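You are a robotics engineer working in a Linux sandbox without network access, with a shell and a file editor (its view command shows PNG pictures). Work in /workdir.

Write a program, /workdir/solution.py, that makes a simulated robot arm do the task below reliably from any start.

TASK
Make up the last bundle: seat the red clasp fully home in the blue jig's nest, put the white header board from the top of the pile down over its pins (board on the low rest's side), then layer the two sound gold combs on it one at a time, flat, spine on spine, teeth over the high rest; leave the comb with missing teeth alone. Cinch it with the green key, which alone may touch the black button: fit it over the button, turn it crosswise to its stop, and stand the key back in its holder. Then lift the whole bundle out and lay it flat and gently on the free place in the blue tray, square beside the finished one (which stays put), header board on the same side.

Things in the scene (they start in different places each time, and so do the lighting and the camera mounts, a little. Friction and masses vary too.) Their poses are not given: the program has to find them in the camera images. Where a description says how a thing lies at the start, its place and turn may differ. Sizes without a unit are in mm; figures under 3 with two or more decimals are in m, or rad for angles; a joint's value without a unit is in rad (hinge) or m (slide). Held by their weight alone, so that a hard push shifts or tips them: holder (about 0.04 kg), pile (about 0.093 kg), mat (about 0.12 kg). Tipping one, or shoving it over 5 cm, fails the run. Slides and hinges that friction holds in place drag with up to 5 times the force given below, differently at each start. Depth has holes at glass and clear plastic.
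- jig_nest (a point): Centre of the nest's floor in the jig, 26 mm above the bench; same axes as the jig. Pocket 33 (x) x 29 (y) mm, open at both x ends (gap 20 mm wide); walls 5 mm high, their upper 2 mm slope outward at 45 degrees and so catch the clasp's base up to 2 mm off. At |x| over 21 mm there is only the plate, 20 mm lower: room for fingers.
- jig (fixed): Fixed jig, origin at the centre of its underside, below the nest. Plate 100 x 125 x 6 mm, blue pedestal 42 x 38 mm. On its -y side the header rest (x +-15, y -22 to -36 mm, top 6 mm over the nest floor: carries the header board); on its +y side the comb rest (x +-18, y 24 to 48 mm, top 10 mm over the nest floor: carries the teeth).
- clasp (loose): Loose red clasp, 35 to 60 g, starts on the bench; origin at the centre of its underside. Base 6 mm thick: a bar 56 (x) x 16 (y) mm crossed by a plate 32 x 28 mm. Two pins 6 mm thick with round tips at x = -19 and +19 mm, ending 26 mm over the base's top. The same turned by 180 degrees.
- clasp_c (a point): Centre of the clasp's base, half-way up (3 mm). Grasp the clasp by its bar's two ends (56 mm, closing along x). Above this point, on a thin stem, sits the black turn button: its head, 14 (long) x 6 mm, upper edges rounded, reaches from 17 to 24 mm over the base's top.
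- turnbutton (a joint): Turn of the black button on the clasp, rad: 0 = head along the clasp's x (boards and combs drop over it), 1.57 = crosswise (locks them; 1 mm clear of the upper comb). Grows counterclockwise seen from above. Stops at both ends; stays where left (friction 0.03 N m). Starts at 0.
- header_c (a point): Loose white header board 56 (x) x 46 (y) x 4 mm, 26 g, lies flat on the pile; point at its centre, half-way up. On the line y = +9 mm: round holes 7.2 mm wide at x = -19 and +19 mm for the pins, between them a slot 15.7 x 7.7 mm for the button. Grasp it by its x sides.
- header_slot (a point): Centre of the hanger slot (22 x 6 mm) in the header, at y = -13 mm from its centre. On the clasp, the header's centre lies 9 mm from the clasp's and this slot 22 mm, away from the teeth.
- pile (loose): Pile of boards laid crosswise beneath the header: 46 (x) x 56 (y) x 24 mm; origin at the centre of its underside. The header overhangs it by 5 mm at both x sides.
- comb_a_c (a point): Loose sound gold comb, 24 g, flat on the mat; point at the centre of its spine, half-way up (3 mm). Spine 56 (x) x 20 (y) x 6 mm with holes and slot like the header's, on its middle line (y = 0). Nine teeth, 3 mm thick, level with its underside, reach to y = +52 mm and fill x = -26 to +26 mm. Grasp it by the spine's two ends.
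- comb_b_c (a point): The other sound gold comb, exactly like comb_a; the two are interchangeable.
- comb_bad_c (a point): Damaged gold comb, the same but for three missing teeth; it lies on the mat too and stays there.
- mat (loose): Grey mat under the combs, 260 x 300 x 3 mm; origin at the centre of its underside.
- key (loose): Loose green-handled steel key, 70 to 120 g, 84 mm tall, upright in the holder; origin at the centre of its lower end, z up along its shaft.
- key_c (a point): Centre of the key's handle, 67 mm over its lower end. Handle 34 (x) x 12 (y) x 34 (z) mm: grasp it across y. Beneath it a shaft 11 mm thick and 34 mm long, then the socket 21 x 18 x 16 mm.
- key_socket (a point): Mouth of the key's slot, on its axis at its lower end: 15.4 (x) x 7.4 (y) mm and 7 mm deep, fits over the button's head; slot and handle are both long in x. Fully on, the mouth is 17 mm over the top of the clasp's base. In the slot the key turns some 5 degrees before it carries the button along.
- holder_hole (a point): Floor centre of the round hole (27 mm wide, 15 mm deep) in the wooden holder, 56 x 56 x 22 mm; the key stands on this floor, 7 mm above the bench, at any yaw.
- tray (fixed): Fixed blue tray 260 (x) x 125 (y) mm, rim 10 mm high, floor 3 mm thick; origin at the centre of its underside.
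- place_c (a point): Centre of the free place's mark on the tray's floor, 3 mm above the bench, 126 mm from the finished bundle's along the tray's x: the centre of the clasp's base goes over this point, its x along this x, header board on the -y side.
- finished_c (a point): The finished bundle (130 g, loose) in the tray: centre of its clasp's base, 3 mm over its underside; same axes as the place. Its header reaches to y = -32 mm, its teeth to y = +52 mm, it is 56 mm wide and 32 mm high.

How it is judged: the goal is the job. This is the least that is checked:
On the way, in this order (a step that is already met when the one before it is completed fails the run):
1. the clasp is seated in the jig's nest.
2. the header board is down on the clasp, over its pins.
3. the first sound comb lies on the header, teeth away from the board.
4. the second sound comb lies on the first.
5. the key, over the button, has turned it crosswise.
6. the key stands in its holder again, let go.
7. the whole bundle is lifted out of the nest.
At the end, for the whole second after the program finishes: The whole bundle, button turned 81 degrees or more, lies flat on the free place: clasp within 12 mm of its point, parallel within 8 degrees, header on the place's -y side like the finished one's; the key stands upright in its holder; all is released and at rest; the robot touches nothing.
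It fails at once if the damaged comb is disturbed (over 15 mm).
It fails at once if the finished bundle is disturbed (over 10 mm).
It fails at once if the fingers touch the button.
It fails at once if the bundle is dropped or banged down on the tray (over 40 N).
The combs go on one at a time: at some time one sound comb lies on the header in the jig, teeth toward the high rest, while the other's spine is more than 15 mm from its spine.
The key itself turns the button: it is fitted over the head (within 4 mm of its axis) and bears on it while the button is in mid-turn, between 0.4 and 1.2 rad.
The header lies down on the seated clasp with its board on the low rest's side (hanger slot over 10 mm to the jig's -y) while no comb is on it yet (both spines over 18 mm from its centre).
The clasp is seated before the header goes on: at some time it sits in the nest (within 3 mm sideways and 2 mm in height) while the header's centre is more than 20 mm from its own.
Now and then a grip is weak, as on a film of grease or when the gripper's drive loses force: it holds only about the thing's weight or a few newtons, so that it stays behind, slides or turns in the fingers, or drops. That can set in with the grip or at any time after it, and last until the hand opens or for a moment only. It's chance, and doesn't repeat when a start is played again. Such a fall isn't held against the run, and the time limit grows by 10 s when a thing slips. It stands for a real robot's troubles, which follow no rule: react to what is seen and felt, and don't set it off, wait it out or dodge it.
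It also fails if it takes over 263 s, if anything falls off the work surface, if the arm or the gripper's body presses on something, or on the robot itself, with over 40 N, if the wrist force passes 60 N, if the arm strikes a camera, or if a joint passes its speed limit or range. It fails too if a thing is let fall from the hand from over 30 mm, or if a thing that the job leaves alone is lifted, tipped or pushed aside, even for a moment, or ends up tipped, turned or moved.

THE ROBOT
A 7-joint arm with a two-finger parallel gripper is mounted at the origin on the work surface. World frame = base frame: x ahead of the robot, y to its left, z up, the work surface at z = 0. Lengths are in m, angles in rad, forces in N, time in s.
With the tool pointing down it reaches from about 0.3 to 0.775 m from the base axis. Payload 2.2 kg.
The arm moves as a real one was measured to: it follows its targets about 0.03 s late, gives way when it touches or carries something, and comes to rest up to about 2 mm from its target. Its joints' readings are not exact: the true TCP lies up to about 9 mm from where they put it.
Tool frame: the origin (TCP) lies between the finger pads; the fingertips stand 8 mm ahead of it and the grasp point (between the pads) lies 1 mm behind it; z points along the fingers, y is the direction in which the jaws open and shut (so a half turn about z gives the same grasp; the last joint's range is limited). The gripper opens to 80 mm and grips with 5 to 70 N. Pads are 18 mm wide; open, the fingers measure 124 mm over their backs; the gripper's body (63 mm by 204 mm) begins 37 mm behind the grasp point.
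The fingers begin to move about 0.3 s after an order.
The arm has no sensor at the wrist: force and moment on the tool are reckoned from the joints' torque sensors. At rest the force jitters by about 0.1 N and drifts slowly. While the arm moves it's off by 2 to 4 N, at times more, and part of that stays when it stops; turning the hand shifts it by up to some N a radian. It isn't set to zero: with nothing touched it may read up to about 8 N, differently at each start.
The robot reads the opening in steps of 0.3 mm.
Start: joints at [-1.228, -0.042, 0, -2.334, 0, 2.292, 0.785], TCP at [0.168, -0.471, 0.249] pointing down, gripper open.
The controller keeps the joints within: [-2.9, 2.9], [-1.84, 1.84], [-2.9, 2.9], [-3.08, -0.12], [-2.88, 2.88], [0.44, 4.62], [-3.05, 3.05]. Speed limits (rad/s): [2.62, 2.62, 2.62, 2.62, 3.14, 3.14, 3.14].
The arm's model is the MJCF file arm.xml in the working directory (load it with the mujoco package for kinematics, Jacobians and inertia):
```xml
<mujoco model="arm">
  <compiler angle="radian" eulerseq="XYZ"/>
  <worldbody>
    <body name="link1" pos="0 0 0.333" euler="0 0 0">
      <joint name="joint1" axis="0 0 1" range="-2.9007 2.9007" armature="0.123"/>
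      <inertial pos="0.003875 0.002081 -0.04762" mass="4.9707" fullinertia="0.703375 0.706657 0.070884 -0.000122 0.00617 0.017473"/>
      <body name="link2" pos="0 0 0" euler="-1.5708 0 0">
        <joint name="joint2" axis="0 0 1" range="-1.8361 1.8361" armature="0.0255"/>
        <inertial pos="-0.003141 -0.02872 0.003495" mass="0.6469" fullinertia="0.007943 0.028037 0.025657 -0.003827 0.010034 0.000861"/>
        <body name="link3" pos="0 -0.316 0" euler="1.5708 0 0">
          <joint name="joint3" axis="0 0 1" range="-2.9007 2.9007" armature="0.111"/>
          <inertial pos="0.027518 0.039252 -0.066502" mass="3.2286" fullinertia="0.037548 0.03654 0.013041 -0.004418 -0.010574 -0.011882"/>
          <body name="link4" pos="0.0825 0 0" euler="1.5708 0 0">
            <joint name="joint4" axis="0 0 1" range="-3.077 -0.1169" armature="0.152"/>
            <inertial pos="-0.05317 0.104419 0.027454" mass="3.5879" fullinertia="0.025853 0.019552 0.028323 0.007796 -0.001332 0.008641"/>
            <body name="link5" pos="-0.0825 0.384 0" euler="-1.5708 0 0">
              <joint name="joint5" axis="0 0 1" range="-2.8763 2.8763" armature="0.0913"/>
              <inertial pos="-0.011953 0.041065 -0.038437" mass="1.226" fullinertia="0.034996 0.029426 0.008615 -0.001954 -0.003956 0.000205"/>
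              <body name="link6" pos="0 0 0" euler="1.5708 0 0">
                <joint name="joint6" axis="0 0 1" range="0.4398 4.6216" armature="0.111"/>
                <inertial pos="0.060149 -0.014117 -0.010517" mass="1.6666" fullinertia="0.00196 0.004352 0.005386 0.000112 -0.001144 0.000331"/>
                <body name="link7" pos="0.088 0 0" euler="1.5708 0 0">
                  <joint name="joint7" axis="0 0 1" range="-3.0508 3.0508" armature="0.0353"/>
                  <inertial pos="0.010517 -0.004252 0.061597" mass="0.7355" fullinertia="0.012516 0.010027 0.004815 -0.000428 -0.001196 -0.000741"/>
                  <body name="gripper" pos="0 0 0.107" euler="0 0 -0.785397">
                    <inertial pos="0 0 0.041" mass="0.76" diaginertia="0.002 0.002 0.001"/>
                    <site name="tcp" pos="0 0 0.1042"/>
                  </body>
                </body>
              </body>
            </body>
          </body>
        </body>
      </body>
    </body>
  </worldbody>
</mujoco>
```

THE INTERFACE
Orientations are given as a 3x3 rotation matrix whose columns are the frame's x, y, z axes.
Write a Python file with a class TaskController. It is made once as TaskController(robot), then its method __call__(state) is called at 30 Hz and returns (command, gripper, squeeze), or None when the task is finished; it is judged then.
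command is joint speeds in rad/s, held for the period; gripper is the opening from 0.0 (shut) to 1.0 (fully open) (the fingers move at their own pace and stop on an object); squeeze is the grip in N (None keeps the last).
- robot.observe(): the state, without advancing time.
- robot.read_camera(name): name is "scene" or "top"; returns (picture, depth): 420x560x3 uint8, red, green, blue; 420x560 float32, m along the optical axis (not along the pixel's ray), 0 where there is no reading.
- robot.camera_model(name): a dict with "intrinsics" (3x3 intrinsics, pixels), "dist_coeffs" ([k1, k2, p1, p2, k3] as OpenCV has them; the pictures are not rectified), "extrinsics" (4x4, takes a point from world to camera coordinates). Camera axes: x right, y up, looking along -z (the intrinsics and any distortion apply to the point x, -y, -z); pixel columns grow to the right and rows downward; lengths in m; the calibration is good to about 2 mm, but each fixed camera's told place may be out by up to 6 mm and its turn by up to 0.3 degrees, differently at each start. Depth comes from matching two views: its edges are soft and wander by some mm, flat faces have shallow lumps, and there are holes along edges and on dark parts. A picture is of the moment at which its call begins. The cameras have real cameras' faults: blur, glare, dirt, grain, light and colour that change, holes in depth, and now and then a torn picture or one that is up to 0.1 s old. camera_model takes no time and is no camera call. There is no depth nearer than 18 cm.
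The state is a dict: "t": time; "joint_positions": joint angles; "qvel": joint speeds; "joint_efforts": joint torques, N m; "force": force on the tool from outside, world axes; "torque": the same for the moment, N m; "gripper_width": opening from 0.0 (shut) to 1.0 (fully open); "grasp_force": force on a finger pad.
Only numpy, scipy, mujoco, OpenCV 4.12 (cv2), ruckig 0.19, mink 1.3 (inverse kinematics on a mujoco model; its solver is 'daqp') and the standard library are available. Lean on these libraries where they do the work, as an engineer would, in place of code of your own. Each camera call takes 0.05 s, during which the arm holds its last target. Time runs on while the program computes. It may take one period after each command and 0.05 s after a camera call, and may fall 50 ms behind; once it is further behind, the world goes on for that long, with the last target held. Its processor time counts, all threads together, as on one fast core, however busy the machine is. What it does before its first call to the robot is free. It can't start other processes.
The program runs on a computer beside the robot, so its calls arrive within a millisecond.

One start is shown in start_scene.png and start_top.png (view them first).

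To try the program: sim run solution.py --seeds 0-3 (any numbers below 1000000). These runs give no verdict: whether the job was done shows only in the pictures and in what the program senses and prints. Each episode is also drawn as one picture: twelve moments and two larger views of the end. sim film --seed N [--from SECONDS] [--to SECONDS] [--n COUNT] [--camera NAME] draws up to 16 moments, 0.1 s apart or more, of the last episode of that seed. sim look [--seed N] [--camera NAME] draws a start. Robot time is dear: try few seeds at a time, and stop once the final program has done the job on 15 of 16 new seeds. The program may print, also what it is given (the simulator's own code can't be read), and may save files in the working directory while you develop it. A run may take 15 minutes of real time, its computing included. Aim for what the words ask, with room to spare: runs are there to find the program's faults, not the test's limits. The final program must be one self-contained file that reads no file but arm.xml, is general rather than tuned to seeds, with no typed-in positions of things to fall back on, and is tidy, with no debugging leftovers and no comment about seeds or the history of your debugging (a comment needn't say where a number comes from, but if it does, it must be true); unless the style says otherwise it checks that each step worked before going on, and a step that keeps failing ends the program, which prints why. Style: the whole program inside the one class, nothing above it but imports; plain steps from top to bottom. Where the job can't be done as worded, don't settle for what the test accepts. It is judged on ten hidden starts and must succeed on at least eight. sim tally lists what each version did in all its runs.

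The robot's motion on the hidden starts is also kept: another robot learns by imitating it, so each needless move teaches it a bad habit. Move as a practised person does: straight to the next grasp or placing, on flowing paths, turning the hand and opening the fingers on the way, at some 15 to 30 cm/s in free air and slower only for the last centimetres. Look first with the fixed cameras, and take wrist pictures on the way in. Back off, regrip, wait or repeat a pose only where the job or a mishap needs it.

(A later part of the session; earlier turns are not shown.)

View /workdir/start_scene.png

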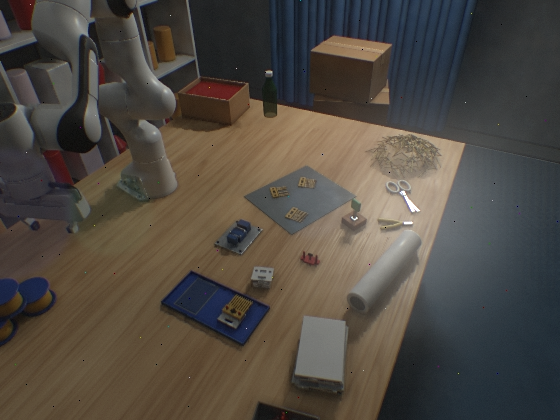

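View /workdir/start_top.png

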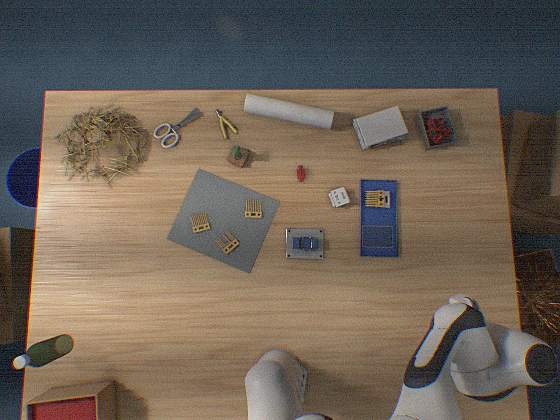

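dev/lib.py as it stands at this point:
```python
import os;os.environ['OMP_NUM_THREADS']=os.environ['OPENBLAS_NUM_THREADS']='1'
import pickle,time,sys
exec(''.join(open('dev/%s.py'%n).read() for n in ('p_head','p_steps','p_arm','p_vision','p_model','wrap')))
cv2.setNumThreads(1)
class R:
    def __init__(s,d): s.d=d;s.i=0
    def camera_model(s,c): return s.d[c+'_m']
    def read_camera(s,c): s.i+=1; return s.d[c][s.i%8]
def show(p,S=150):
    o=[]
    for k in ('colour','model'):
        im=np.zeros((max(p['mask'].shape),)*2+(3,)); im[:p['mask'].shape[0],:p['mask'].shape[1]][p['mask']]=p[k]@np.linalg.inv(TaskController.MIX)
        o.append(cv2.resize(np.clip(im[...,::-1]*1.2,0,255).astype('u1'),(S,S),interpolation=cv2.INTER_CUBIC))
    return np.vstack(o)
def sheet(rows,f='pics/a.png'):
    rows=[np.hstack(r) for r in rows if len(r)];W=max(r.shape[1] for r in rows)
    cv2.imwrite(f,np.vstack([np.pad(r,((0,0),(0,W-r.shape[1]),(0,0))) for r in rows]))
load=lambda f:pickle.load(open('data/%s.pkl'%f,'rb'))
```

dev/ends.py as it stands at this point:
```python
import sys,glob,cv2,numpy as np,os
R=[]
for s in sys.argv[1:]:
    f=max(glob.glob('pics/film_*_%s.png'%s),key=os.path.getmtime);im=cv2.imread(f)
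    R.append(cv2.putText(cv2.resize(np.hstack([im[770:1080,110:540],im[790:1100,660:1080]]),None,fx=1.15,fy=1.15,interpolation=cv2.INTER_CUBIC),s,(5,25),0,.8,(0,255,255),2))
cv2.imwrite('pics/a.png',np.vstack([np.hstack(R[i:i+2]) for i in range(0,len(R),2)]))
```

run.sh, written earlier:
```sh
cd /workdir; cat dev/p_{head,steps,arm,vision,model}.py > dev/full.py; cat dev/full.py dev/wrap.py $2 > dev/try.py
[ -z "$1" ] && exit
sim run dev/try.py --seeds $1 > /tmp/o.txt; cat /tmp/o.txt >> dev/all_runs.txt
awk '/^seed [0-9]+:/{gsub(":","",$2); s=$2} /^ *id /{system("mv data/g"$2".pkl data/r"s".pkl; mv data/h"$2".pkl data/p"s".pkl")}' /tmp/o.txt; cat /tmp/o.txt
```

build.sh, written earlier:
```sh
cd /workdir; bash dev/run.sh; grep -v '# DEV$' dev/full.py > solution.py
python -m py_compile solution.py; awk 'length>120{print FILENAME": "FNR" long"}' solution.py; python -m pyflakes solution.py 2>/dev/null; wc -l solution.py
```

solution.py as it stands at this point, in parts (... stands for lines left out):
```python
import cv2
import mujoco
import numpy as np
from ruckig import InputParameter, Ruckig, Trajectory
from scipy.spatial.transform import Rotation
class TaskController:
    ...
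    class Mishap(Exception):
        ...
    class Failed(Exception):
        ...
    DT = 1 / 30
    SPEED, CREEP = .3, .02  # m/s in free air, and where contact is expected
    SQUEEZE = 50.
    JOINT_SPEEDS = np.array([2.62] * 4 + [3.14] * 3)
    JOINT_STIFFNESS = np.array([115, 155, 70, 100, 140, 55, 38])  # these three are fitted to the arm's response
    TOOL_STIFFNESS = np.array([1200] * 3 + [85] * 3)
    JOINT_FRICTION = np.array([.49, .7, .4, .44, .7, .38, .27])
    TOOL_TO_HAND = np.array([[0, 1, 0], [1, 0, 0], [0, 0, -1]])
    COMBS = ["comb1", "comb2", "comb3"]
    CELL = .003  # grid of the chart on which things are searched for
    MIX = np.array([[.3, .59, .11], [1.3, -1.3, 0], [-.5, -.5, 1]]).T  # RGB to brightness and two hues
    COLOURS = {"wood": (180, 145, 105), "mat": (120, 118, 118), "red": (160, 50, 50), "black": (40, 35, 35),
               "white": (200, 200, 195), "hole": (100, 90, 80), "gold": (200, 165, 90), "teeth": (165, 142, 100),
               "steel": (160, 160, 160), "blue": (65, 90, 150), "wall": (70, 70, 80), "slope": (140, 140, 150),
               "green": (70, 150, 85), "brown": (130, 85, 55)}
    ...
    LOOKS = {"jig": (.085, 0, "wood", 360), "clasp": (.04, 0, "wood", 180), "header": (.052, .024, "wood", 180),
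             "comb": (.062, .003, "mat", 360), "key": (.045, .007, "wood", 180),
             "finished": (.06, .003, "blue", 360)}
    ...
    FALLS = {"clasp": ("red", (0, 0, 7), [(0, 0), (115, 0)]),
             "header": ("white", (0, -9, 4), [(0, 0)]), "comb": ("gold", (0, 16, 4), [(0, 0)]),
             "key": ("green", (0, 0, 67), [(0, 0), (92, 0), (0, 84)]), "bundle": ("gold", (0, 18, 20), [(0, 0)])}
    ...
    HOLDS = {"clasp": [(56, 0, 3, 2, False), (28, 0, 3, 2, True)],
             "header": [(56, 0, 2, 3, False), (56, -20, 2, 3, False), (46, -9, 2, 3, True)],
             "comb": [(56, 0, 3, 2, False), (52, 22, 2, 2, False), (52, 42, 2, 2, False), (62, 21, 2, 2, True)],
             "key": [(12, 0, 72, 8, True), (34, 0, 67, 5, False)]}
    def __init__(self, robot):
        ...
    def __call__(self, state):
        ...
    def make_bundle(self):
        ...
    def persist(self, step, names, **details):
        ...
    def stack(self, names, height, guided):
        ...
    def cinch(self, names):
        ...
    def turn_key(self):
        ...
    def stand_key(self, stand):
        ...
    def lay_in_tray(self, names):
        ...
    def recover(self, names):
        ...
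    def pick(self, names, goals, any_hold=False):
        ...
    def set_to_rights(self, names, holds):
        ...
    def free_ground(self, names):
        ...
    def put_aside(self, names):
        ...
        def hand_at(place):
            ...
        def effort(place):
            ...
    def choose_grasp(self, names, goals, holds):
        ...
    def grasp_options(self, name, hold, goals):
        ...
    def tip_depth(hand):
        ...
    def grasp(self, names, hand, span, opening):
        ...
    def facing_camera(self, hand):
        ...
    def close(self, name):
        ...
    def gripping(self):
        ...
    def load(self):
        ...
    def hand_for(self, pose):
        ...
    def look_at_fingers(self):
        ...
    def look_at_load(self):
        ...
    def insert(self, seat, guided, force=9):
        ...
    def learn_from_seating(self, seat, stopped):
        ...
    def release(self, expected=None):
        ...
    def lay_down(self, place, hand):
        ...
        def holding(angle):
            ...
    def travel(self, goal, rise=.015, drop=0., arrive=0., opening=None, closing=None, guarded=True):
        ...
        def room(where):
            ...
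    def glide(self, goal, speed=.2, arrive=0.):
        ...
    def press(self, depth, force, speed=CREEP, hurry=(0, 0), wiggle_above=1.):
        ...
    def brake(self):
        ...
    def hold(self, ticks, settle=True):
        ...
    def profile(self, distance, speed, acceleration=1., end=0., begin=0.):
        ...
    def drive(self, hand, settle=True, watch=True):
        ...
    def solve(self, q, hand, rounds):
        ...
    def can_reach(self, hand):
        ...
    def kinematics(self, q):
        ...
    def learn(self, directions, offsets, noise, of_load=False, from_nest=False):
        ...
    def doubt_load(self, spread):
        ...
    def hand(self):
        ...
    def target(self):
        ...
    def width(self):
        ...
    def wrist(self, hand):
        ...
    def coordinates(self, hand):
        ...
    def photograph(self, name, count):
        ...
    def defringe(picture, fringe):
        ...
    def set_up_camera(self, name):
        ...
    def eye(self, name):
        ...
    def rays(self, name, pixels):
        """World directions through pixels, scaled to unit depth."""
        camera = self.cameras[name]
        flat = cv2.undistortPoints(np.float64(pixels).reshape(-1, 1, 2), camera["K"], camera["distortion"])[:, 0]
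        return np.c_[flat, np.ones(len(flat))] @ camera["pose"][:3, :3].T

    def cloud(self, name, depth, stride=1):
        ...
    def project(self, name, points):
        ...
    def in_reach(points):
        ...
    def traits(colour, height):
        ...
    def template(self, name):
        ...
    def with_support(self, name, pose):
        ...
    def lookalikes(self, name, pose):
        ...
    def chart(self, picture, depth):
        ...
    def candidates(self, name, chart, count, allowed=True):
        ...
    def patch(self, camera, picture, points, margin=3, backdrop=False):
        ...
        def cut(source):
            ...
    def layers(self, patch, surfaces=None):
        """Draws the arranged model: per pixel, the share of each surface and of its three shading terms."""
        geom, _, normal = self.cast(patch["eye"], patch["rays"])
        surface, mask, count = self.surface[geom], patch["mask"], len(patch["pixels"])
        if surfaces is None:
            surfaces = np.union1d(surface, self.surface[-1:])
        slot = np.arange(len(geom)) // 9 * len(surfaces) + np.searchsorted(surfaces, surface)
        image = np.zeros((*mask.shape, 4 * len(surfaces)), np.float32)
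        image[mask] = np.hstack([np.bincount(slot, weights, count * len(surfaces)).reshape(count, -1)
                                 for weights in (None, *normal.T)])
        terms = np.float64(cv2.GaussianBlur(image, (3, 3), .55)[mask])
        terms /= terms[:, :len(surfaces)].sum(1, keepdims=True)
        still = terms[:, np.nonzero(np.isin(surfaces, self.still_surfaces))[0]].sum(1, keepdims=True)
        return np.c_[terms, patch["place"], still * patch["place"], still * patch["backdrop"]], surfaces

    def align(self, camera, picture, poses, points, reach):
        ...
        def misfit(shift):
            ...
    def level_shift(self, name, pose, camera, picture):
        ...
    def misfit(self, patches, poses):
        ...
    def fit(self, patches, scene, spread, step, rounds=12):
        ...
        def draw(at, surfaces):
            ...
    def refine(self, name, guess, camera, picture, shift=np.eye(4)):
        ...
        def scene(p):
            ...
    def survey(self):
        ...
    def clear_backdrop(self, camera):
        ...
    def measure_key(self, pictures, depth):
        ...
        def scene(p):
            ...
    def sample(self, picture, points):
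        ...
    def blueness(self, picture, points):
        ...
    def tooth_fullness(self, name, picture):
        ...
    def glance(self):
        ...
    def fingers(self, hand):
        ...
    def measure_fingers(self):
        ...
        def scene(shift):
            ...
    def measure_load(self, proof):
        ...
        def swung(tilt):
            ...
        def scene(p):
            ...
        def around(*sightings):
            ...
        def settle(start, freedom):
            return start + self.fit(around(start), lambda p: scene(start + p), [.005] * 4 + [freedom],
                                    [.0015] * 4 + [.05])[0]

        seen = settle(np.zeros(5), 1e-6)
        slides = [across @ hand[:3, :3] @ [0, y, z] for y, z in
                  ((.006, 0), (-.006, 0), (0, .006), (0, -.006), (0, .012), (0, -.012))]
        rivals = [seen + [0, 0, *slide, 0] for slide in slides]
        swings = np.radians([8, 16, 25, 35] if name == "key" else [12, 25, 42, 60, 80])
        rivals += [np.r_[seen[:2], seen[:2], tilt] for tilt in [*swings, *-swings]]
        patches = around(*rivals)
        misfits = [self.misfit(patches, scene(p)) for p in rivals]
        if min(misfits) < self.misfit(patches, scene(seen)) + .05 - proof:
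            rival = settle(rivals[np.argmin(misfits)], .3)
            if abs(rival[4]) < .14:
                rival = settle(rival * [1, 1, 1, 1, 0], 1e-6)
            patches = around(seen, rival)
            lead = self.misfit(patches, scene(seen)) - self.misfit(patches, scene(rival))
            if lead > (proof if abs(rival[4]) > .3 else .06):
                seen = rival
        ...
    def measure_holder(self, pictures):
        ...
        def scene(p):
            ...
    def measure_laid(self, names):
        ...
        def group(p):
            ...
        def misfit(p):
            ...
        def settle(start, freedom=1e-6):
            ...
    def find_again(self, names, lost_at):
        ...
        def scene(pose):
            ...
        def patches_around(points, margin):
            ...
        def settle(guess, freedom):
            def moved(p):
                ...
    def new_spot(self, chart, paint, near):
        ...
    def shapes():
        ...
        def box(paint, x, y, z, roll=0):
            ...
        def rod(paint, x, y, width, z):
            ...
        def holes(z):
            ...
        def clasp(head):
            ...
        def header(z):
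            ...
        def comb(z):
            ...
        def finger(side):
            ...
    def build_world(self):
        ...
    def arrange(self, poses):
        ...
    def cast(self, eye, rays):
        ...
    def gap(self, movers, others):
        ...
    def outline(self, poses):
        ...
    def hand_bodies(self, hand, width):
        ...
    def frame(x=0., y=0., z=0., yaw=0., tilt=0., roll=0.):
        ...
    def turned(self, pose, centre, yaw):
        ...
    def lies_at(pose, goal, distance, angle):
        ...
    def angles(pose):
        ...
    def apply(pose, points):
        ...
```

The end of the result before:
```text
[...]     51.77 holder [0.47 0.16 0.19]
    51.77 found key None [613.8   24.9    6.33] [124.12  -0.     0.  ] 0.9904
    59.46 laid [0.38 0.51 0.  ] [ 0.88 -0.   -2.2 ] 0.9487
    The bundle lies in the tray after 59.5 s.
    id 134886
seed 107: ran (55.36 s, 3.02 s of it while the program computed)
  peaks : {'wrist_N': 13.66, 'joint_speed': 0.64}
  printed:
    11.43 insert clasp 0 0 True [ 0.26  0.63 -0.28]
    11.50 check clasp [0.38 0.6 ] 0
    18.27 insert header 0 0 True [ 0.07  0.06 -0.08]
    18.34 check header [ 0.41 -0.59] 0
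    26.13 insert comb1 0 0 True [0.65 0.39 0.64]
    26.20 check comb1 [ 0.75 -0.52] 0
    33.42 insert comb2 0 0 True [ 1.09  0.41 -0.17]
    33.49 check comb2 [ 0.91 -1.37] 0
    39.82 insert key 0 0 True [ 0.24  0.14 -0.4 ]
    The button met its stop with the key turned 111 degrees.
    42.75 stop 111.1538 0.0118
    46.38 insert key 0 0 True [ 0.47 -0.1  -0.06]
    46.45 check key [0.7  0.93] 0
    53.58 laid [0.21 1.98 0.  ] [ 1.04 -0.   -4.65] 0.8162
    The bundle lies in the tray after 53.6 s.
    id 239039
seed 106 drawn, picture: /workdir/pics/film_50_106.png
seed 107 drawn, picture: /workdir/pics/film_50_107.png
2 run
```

```bash
cd /workdir && cat > dev/t_key.py <<'E'
from lib import *
for s in (1,5,6,7,8,9,11,12,106,107):
    print(s,[(round(e[1],1),e[2],round(e[4],2)) for e in load('r%d'%s)['ev'] if e[0]=='load' and len(e)>4 and np.isscalar(e[4])].__repr__().replace('np.float64',''))
L=[show(p,330) for e in load('r106')['ev'] if e[0]=='fit' and 39<e[1]<49 for p in e[2]]
sheet([L])
E
python dev/t_key.py
```

View /workdir/pics/a.png

```text
1 [(10.4, 'clasp', (-0.06)), (11.9, 'clasp', (-0.03)), (17.1, 'header', (-0.01)), (19.2, 'header', (0.0)), (24.2, 'comb1', (-0.07)), (26.2, 'comb1', (-0.02)), (32.0, 'comb3', (-0.04)), (33.9, 'comb3', (-0.01)), (38.7, 'key', (-0.04)), (47.2, 'key', (-0.03)), (49.9, 'key', (-0.01))]
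5 [(10.1, 'clasp', (-0.08)), (11.7, 'clasp', (-0.08)), (16.5, 'header', (-0.19)), (18.5, 'header', (-0.09)), (24.4, 'comb3', (-0.01)), (26.5, 'comb3', (-0.02)), (33.2, 'comb1', (-0.03)), (35.1, 'comb1', (-0.01)), (40.2, 'key', (-0.09)), (48.6, 'key', (-0.04))]
6 [(9.8, 'clasp', (-0.06)), (11.3, 'clasp', (-0.04)), (15.8, 'header', (-0.09)), (17.9, 'header', (-0.09)), (23.3, 'comb1', (-0.03)), (25.3, 'comb1', (-0.0)), (31.3, 'comb3', (-0.04)), (33.2, 'comb3', (0.0)), (38.4, 'key', (-0.13)), (46.8, 'key', (-0.03))]
7 [(9.9, 'clasp', (-0.17)), (11.4, 'clasp', (-0.02)), (15.5, 'header', (-0.29)), (17.6, 'header', (-0.2)), (23.0, 'comb1', (-0.06)), (25.0, 'comb1', (-0.04)), (31.1, 'comb2', (-0.06)), (33.0, 'comb2', (0.01)), (38.0, 'key', (-0.1)), (46.4, 'key', (-0.13))]
8 [(9.6, 'clasp', (-0.06)), (11.1, 'clasp', (-0.11)), (15.3, 'header', (-0.23)), (17.4, 'header', (-0.21)), (22.5, 'comb1', (-0.03)), (24.4, 'comb1', (-0.03)), (30.8, 'comb3', (-0.03)), (32.9, 'comb3', (-0.01)), (37.7, 'key', (-0.21)), (45.5, 'key', (-0.03))]
9 [(9.1, 'clasp', (-0.12)), (10.6, 'clasp', (-0.07)), (14.9, 'header', (-0.05)), (17.0, 'header', (0.0)), (22.6, 'comb2', (-0.04)), (24.7, 'comb2', (-0.02)), (29.8, 'comb1', (-0.05)), (31.7, 'comb1', (-0.01)), (36.2, 'key', (-0.11)), (44.6, 'key', (-0.04))]
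11 [(18.6, 'clasp', (-0.09)), (20.1, 'clasp', (-0.06)), (45.5, 'comb3', (-0.06)), (47.5, 'comb3', (-0.04)), (62.5, 'comb1', (-0.03)), (64.6, 'comb1', (-0.02)), (91.0, 'key', (-0.0)), (93.8, 'key', (-0.02)), (98.0, 'key', (-0.13)), (105.9, 'key', (-0.02))]
12 [(18.3, 'clasp', (-0.07)), (19.8, 'clasp', (-0.09)), (34.0, 'header', (-0.2)), (36.1, 'header', (-0.11)), (51.5, 'comb1', (-0.0)), (53.7, 'comb1', (0.01)), (73.0, 'comb2', (-0.07)), (75.0, 'comb2', (-0.02)), (89.9, 'key', (-0.0)), (92.7, 'key', (-0.0)), (98.2, 'key', (-0.1)), (106.6, 'key', (-0.02)), (109.6, 'key', (0.01))]
106 [(10.2, 'clasp', (-0.1)), (11.6, 'clasp', (-0.06)), (15.6, 'header', (-0.17)), (17.6, 'header', (-0.1)), (24.6, 'comb1', (-0.04)), (26.7, 'comb1', (-0.05)), (33.2, 'comb2', (-0.04)), (35.2, 'comb2', (-0.01)), (40.1, 'key', (-0.05)), (48.4, 'key', (0.02))]
107 [(9.9, 'clasp', (-0.11)), (11.5, 'clasp', (-0.06)), (16.2, 'header', (-0.2)), (18.3, 'header', (-0.14)), (24.2, 'comb1', (-0.07)), (26.2, 'comb1', (-0.03)), (31.5, 'comb2', (-0.04)), (33.5, 'comb2', (-0.01)), (38.2, 'key', (-0.1)), (46.5, 'key', (-0.02))]
```

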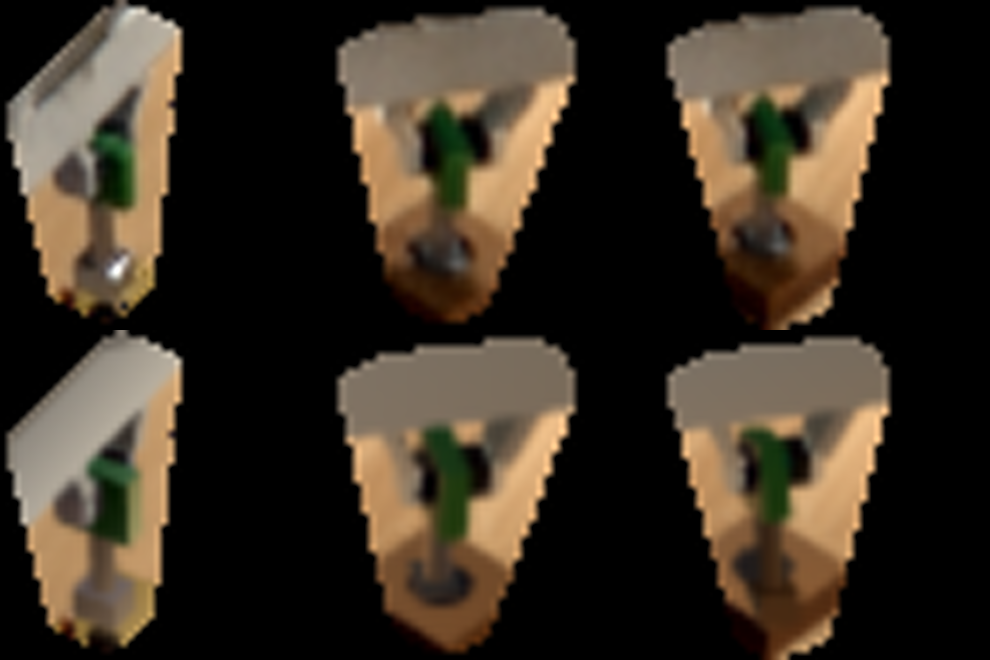

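```bash
cd /workdir && python - <<'E'
exec(open('dev/ed.py').read())
V.r('''            if lead > (proof if abs(rival[4]) > .3 else .06):
''','''            through_holder = self.gap({name: scene(rival)[name]}, {"holder": self.pose["holder"]}) < -.004
            if lead > (proof if abs(rival[4]) > .3 else .06) and not through_holder:
''')
E
cat > dev/t_key2.py <<'E'
from lib import *
d=load('r106');v=[e for e in d['ev'] if e[0]=='look' and 48<e[1]<49][0][2]
c=TaskController(None);c.cameras=d['cams'];c.state=v['state'];c.pose=dict(v['pose']);c.error=v['error'];c.held=v['held']
c.robot=type('r',(),{'observe':lambda s:v['state']})();c.photograph=lambda n,k:(v['pic'].astype('f4'),None)
print(c.measure_load(.06)[1:])
E
python dev/t_key2.py && bash dev/build.sh && sim run solution.py --seeds 200-203 | sed "s/(forces smoothed.*limit)//"; python dev/ends.py 200 201 202 203
```

View /workdir/pics/a.png

```text
Traceback (most recent call last):
  File "/workdir/dev/t_key2.py", line 5, in <module>
    print(c.measure_load(.06)[1:])
          ~~~~~~~~~~~~~~^^^^^
  File "<string>", line 1116, in measure_load
  File "<string>", line 1085, in glance
  File "<string>", line 1440, in note
  File "<string>", line 1437, in snap
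AttributeError: 'TaskController' object has no attribute 'nest'
Traceback (most recent call last):
  File "/workdir/dev/ends.py", line 4, in <module>
    f=max(glob.glob('pics/film_*_%s.png'%s),key=os.path.getmtime);im=cv2.imread(f)
ValueError: max() iterable argument is empty
```

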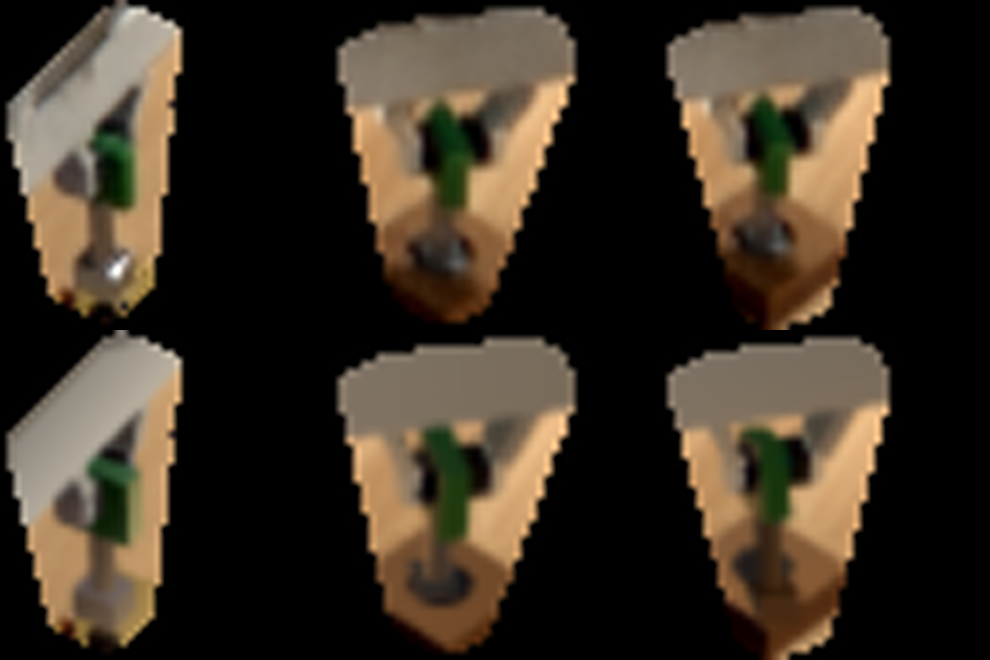

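```bash
cd /workdir && sed -i "s/c.held=v\['held'\]/c.held=v['held'];c.nest=v['nest']/" dev/t_key2.py && python dev/t_key2.py
```

```text
48.41 rival [ -0.77   0.63  -3.24   1.31 -26.14] 0.106
(array([-0.,  0.]), array([-0.,  0.]), 0)
```

```bash
cd /workdir && bash dev/build.sh && sim run solution.py --seeds 200-203 | sed "s/(forces smoothed.*limit)//" | tee -a dev/final.txt; python dev/ends.py 200 201 202 203
```

View /workdir/pics/a.png

```text
1398 solution.py
seed 200: ran (56.46 s, 3.79 s of it while the program computed)
  peaks : {'wrist_N': 13.22, 'joint_speed': 0.63}
  printed:
    The button met its stop with the key turned 108 degrees.
    The bundle lies in the tray after 54.6 s.
seed 201: ran (55.67 s, 3.7 s of it while the program computed)
  peaks : {'wrist_N': 13.19, 'joint_speed': 0.62}
  printed:
    The button met its stop with the key turned 112 degrees.
    The bundle lies in the tray after 53.9 s.
seed 202: ran (55.16 s, 3.76 s of it while the program computed)
  peaks : {'wrist_N': 12.77, 'joint_speed': 0.64}
  printed:
    The button met its stop with the key turned 110 degrees.
    The bundle lies in the tray after 53.3 s.
seed 203: ran (65.21 s, 5.58 s of it while the program computed)
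  peaks : {'wrist_N': 17.21, 'joint_speed': 0.84}
  printed:
    At 7.7 s the clasp slipped in the fingers; looking again.
    The button met its stop with the key turned 115 degrees.
    The bundle lies in the tray after 63.4 s.
seed 200 drawn, picture: /workdir/pics/film_54_200.png
seed 201 drawn, picture: /workdir/pics/film_54_201.png
seed 202 drawn, picture: /workdir/pics/film_54_202.png
seed 203 drawn, picture: /workdir/pics/film_54_203.png
4 run
```

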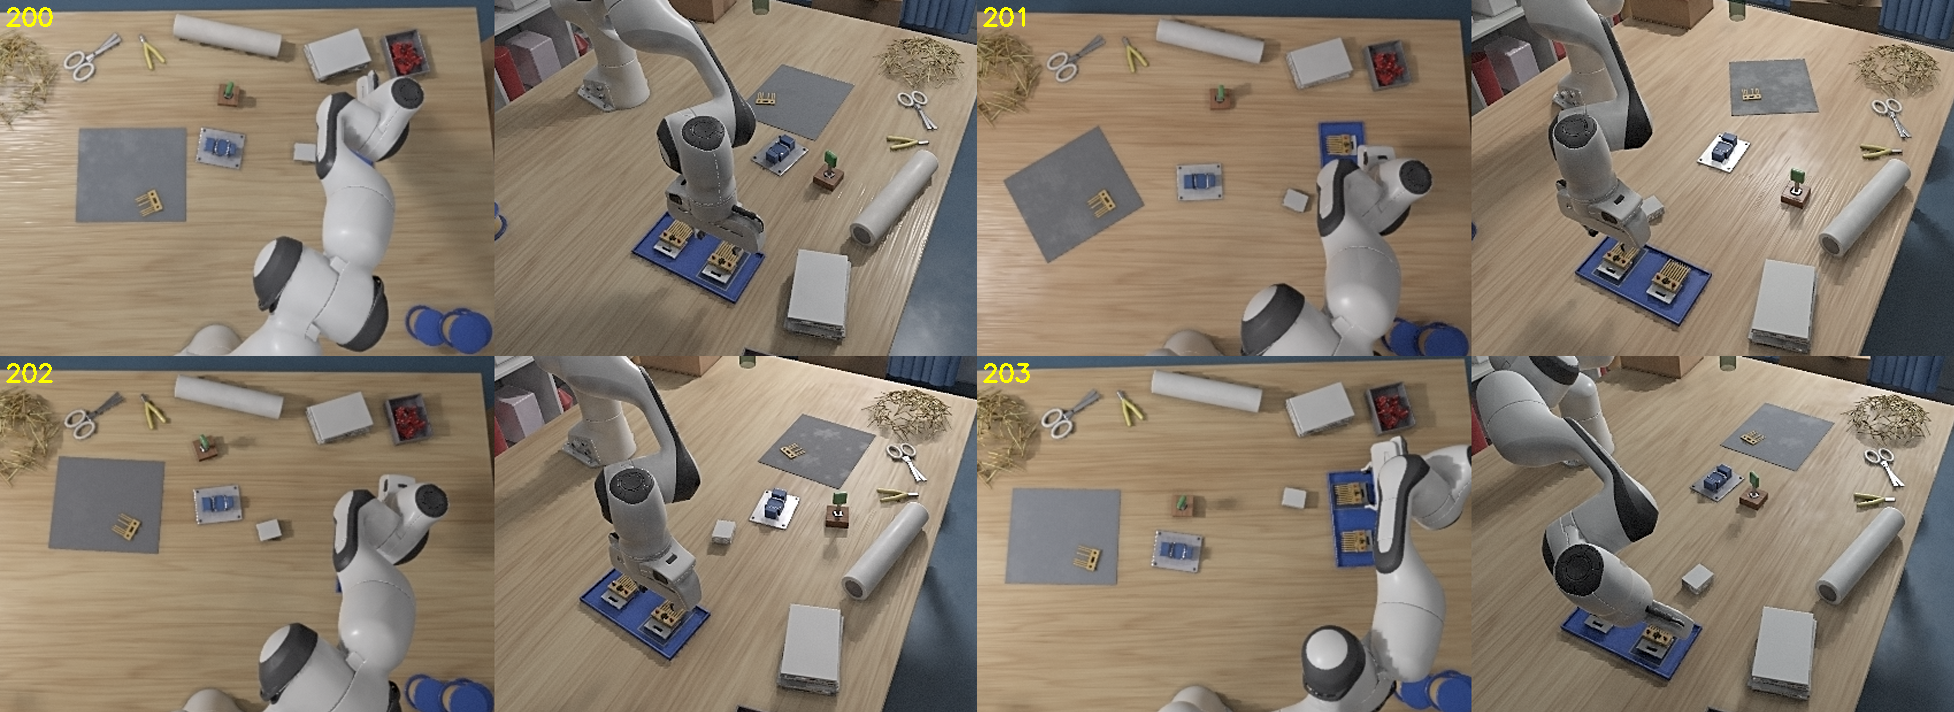

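View /workdir/pics/film_54_203.png

```bash
cd /workdir && sim run solution.py --seeds 204-207 | sed "s/(forces smoothed.*limit)//" | tee -a dev/final.txt; python dev/ends.py 204 205 206 207; sim tally | tail -2
```

View /workdir/pics/a.png

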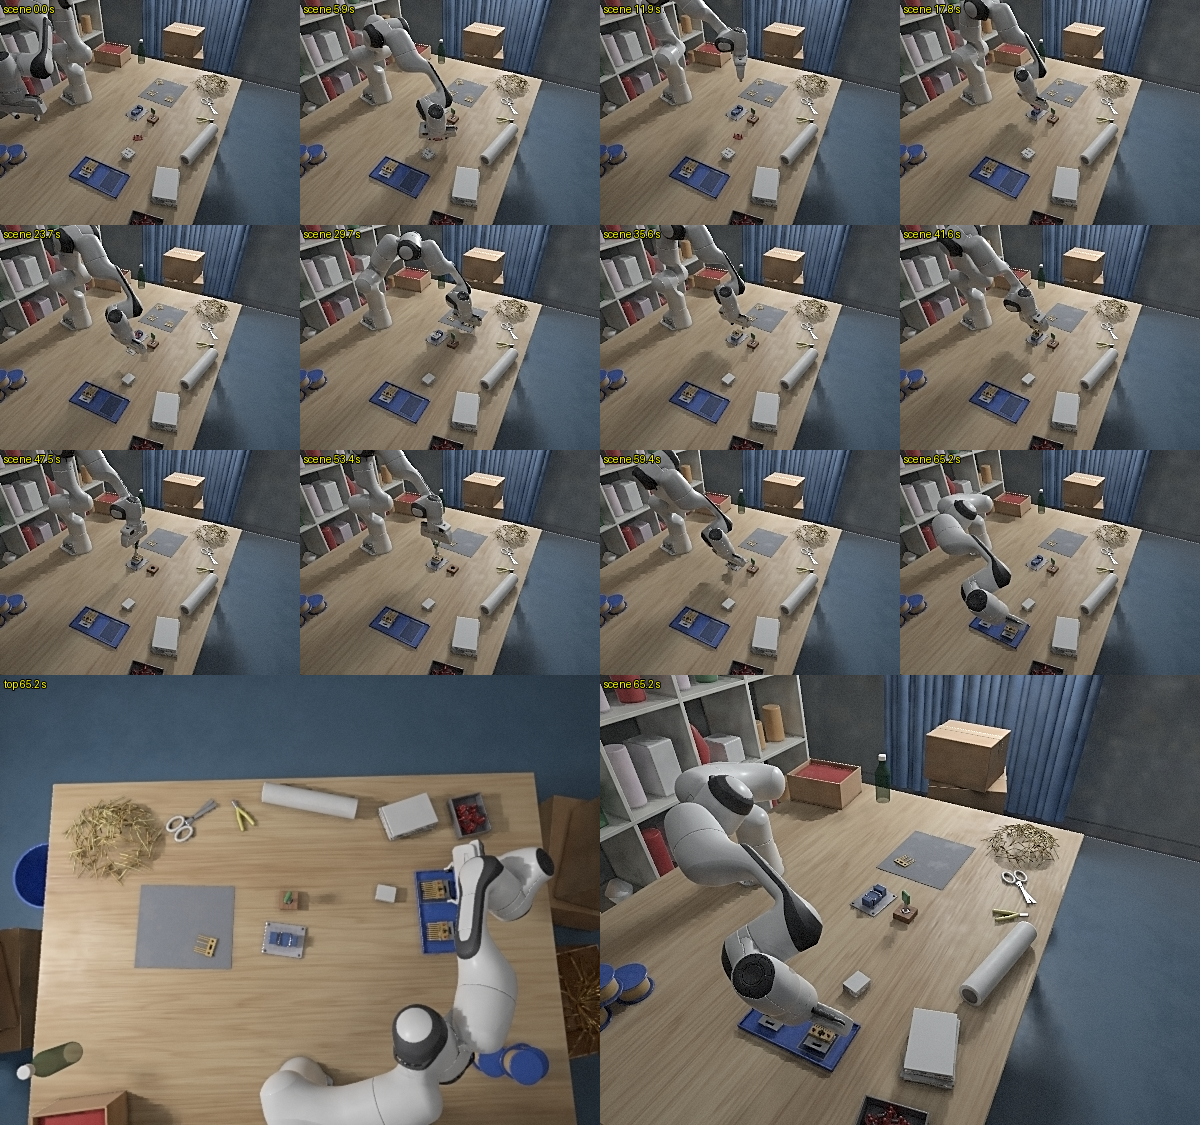

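```text
seed 204: ran (55.28 s, 3.18 s of it while the program computed)
  peaks : {'wrist_N': 12.21, 'joint_speed': 0.63}
  printed:
    The button met its stop with the key turned 112 degrees.
    The bundle lies in the tray after 53.5 s.
seed 205: ran (57.41 s, 2.58 s of it while the program computed)
  peaks : {'wrist_N': 12.24, 'joint_speed': 0.63}
  printed:
    The button met its stop with the key turned 108 degrees.
    The bundle lies in the tray after 55.8 s.
seed 206: ran (57.68 s, 3.38 s of it while the program computed)
  peaks : {'wrist_N': 12.04, 'joint_speed': 0.63}
  printed:
    The button met its stop with the key turned 111 degrees.
    The bundle lies in the tray after 56.0 s.
seed 207: ran (133.52 s, 13.78 s of it while the program computed)
  peaks : {'wrist_N': 15.93, 'joint_speed': 0.64}
  printed:
    At 32.7 s the comb2 has turned in the fingers; looking again.
    At 55.8 s the comb2 does not go home; looking again.
    At 79.3 s the comb2 does not go home; looking again.
    At 99.5 s the comb2 does not look seated; looking again.
    The button met its stop with the key turned 115 degrees.
    The bundle lies in the tray after 131.7 s.
seed 204 drawn, picture: /workdir/pics/film_58_204.png
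seed 205 drawn, picture: /workdir/pics/film_58_205.png
seed 206 drawn, picture: /workdir/pics/film_58_206.png
seed 207 drawn, picture: /workdir/pics/film_58_207.png
4 run
version 19, dev/try.py: 2 runs, on seeds 106-107; peak wrist force 14 N, highest fall 0 mm, largest shift of a thing to be left alone 0 mm
version 20, solution.py as it stands: 8 runs, on seeds 200-207; peak wrist force 17 N, highest fall 0 mm, largest shift of a thing to be left alone 6 mm
```

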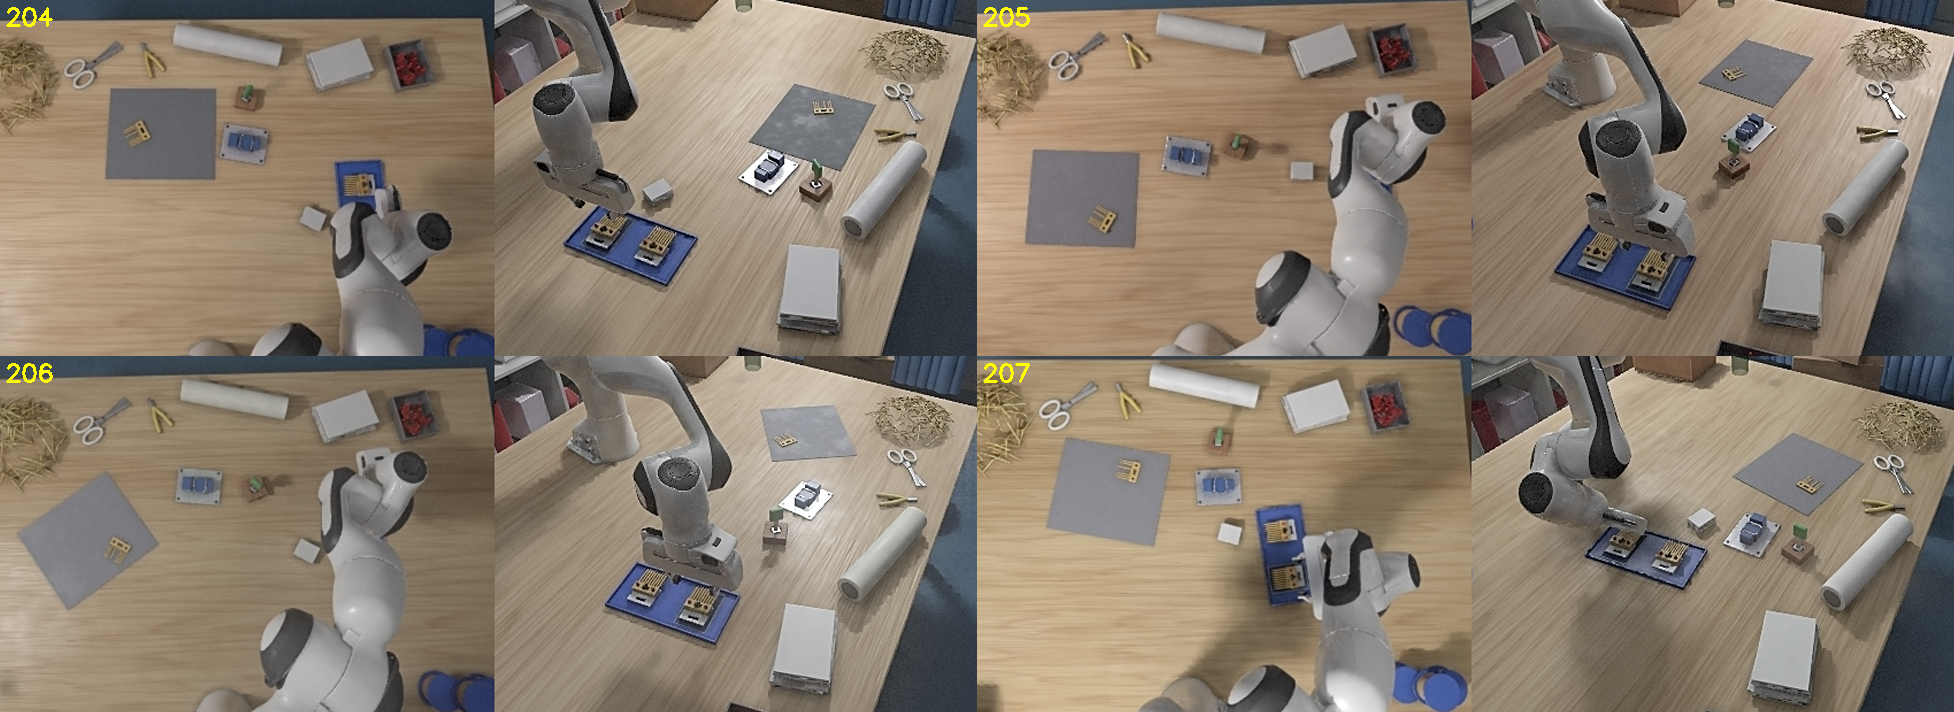

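```bash
cd /workdir && sim film --seed 207 --from 30 --to 45 --n 16; sim film --seed 207 --from 0 --to 133 --n 12 --camera top;  bash dev/run.sh 207; sim tally | tail -2
```

```text
picture: /workdir/pics/part_4_207.png
picture: /workdir/pics/part_5_207.png
seed 207: ran (84.8 s, 10.25 s of it while the program computed)
  peaks : {'wrist_N': 12.73, 'joint_speed': 0.63}
  printed:
    12.21 insert clasp 0 0 True [ 0.21  0.04 -2.17]
    12.28 check clasp [ 0.04 -0.77] 0
    18.25 insert header 0 0 True [-0.15  0.14  0.27]
    18.32 check header [-0.8  -0.16] 0
    24.75 rival [-0.21  0.21 -0.22 -0.07  0.  ] -0.0
    26.88 insert comb1 0 0 True [ 0.44 -0.07  1.02]
    26.95 check comb1 [1.06 0.06] 0
    33.33 rival [ -0.34  -0.11  -0.27  -0.71 -24.76] 0.03
    At 33.3 s the comb2 has turned in the fingers; looking again.
    40.26 found comb2 [0.51 0.29 0.01] [508.73 289.49   2.83] [-58.98  -0.     0.  ] 1.1347
    48.14 rival [-0.28 -0.28 -3.14 -1.78 -0.  ] -0.0072
    50.48 insert comb2 0 0 True [ 0.15 -2.78 -0.  ]
    50.54 rival [ -0.04   0.22   1.04  -1.76 -10.04] 0.0687
    50.54 check comb2 [-0.04 -3.46] -0.1752
    At 50.9 s the comb2 does not look seated; looking again.
    53.58 found comb2 None [579.85 -93.33  42.22] [  0.21 -13.45  -0.32] 0.1228
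    63.34 insert comb2 0 0 True [0.29 0.01 1.22]
    63.41 check comb2 [0.11 0.18] 0
    69.43 insert key 0 0 True [0.87 0.04 2.12]
    The button met its stop with the key turned 113 degrees.
    72.50 stop 113.4456 0.0115
    76.20 insert key 0 0 True [ 0.9  -0.17  3.17]
    76.27 check key [-0.11  0.9 ] 0
    82.97 laid [ 0.09 -0.86  0.  ] [ 0.88 -0.   -4.28] 0.6047
    The bundle lies in the tray after 83.0 s.
    id 206755
seed 207 drawn, picture: /workdir/pics/film_59_207.png
1 run
version 20, solution.py as it stands: 8 runs, on seeds 200-207; peak wrist force 17 N, highest fall 0 mm, largest shift of a thing to be left alone 6 mm
version 21, dev/try.py: 1 runs, on seeds 207; peak wrist force 13 N, highest fall 0 mm, largest shift of a thing to be left alone 0 mm
```

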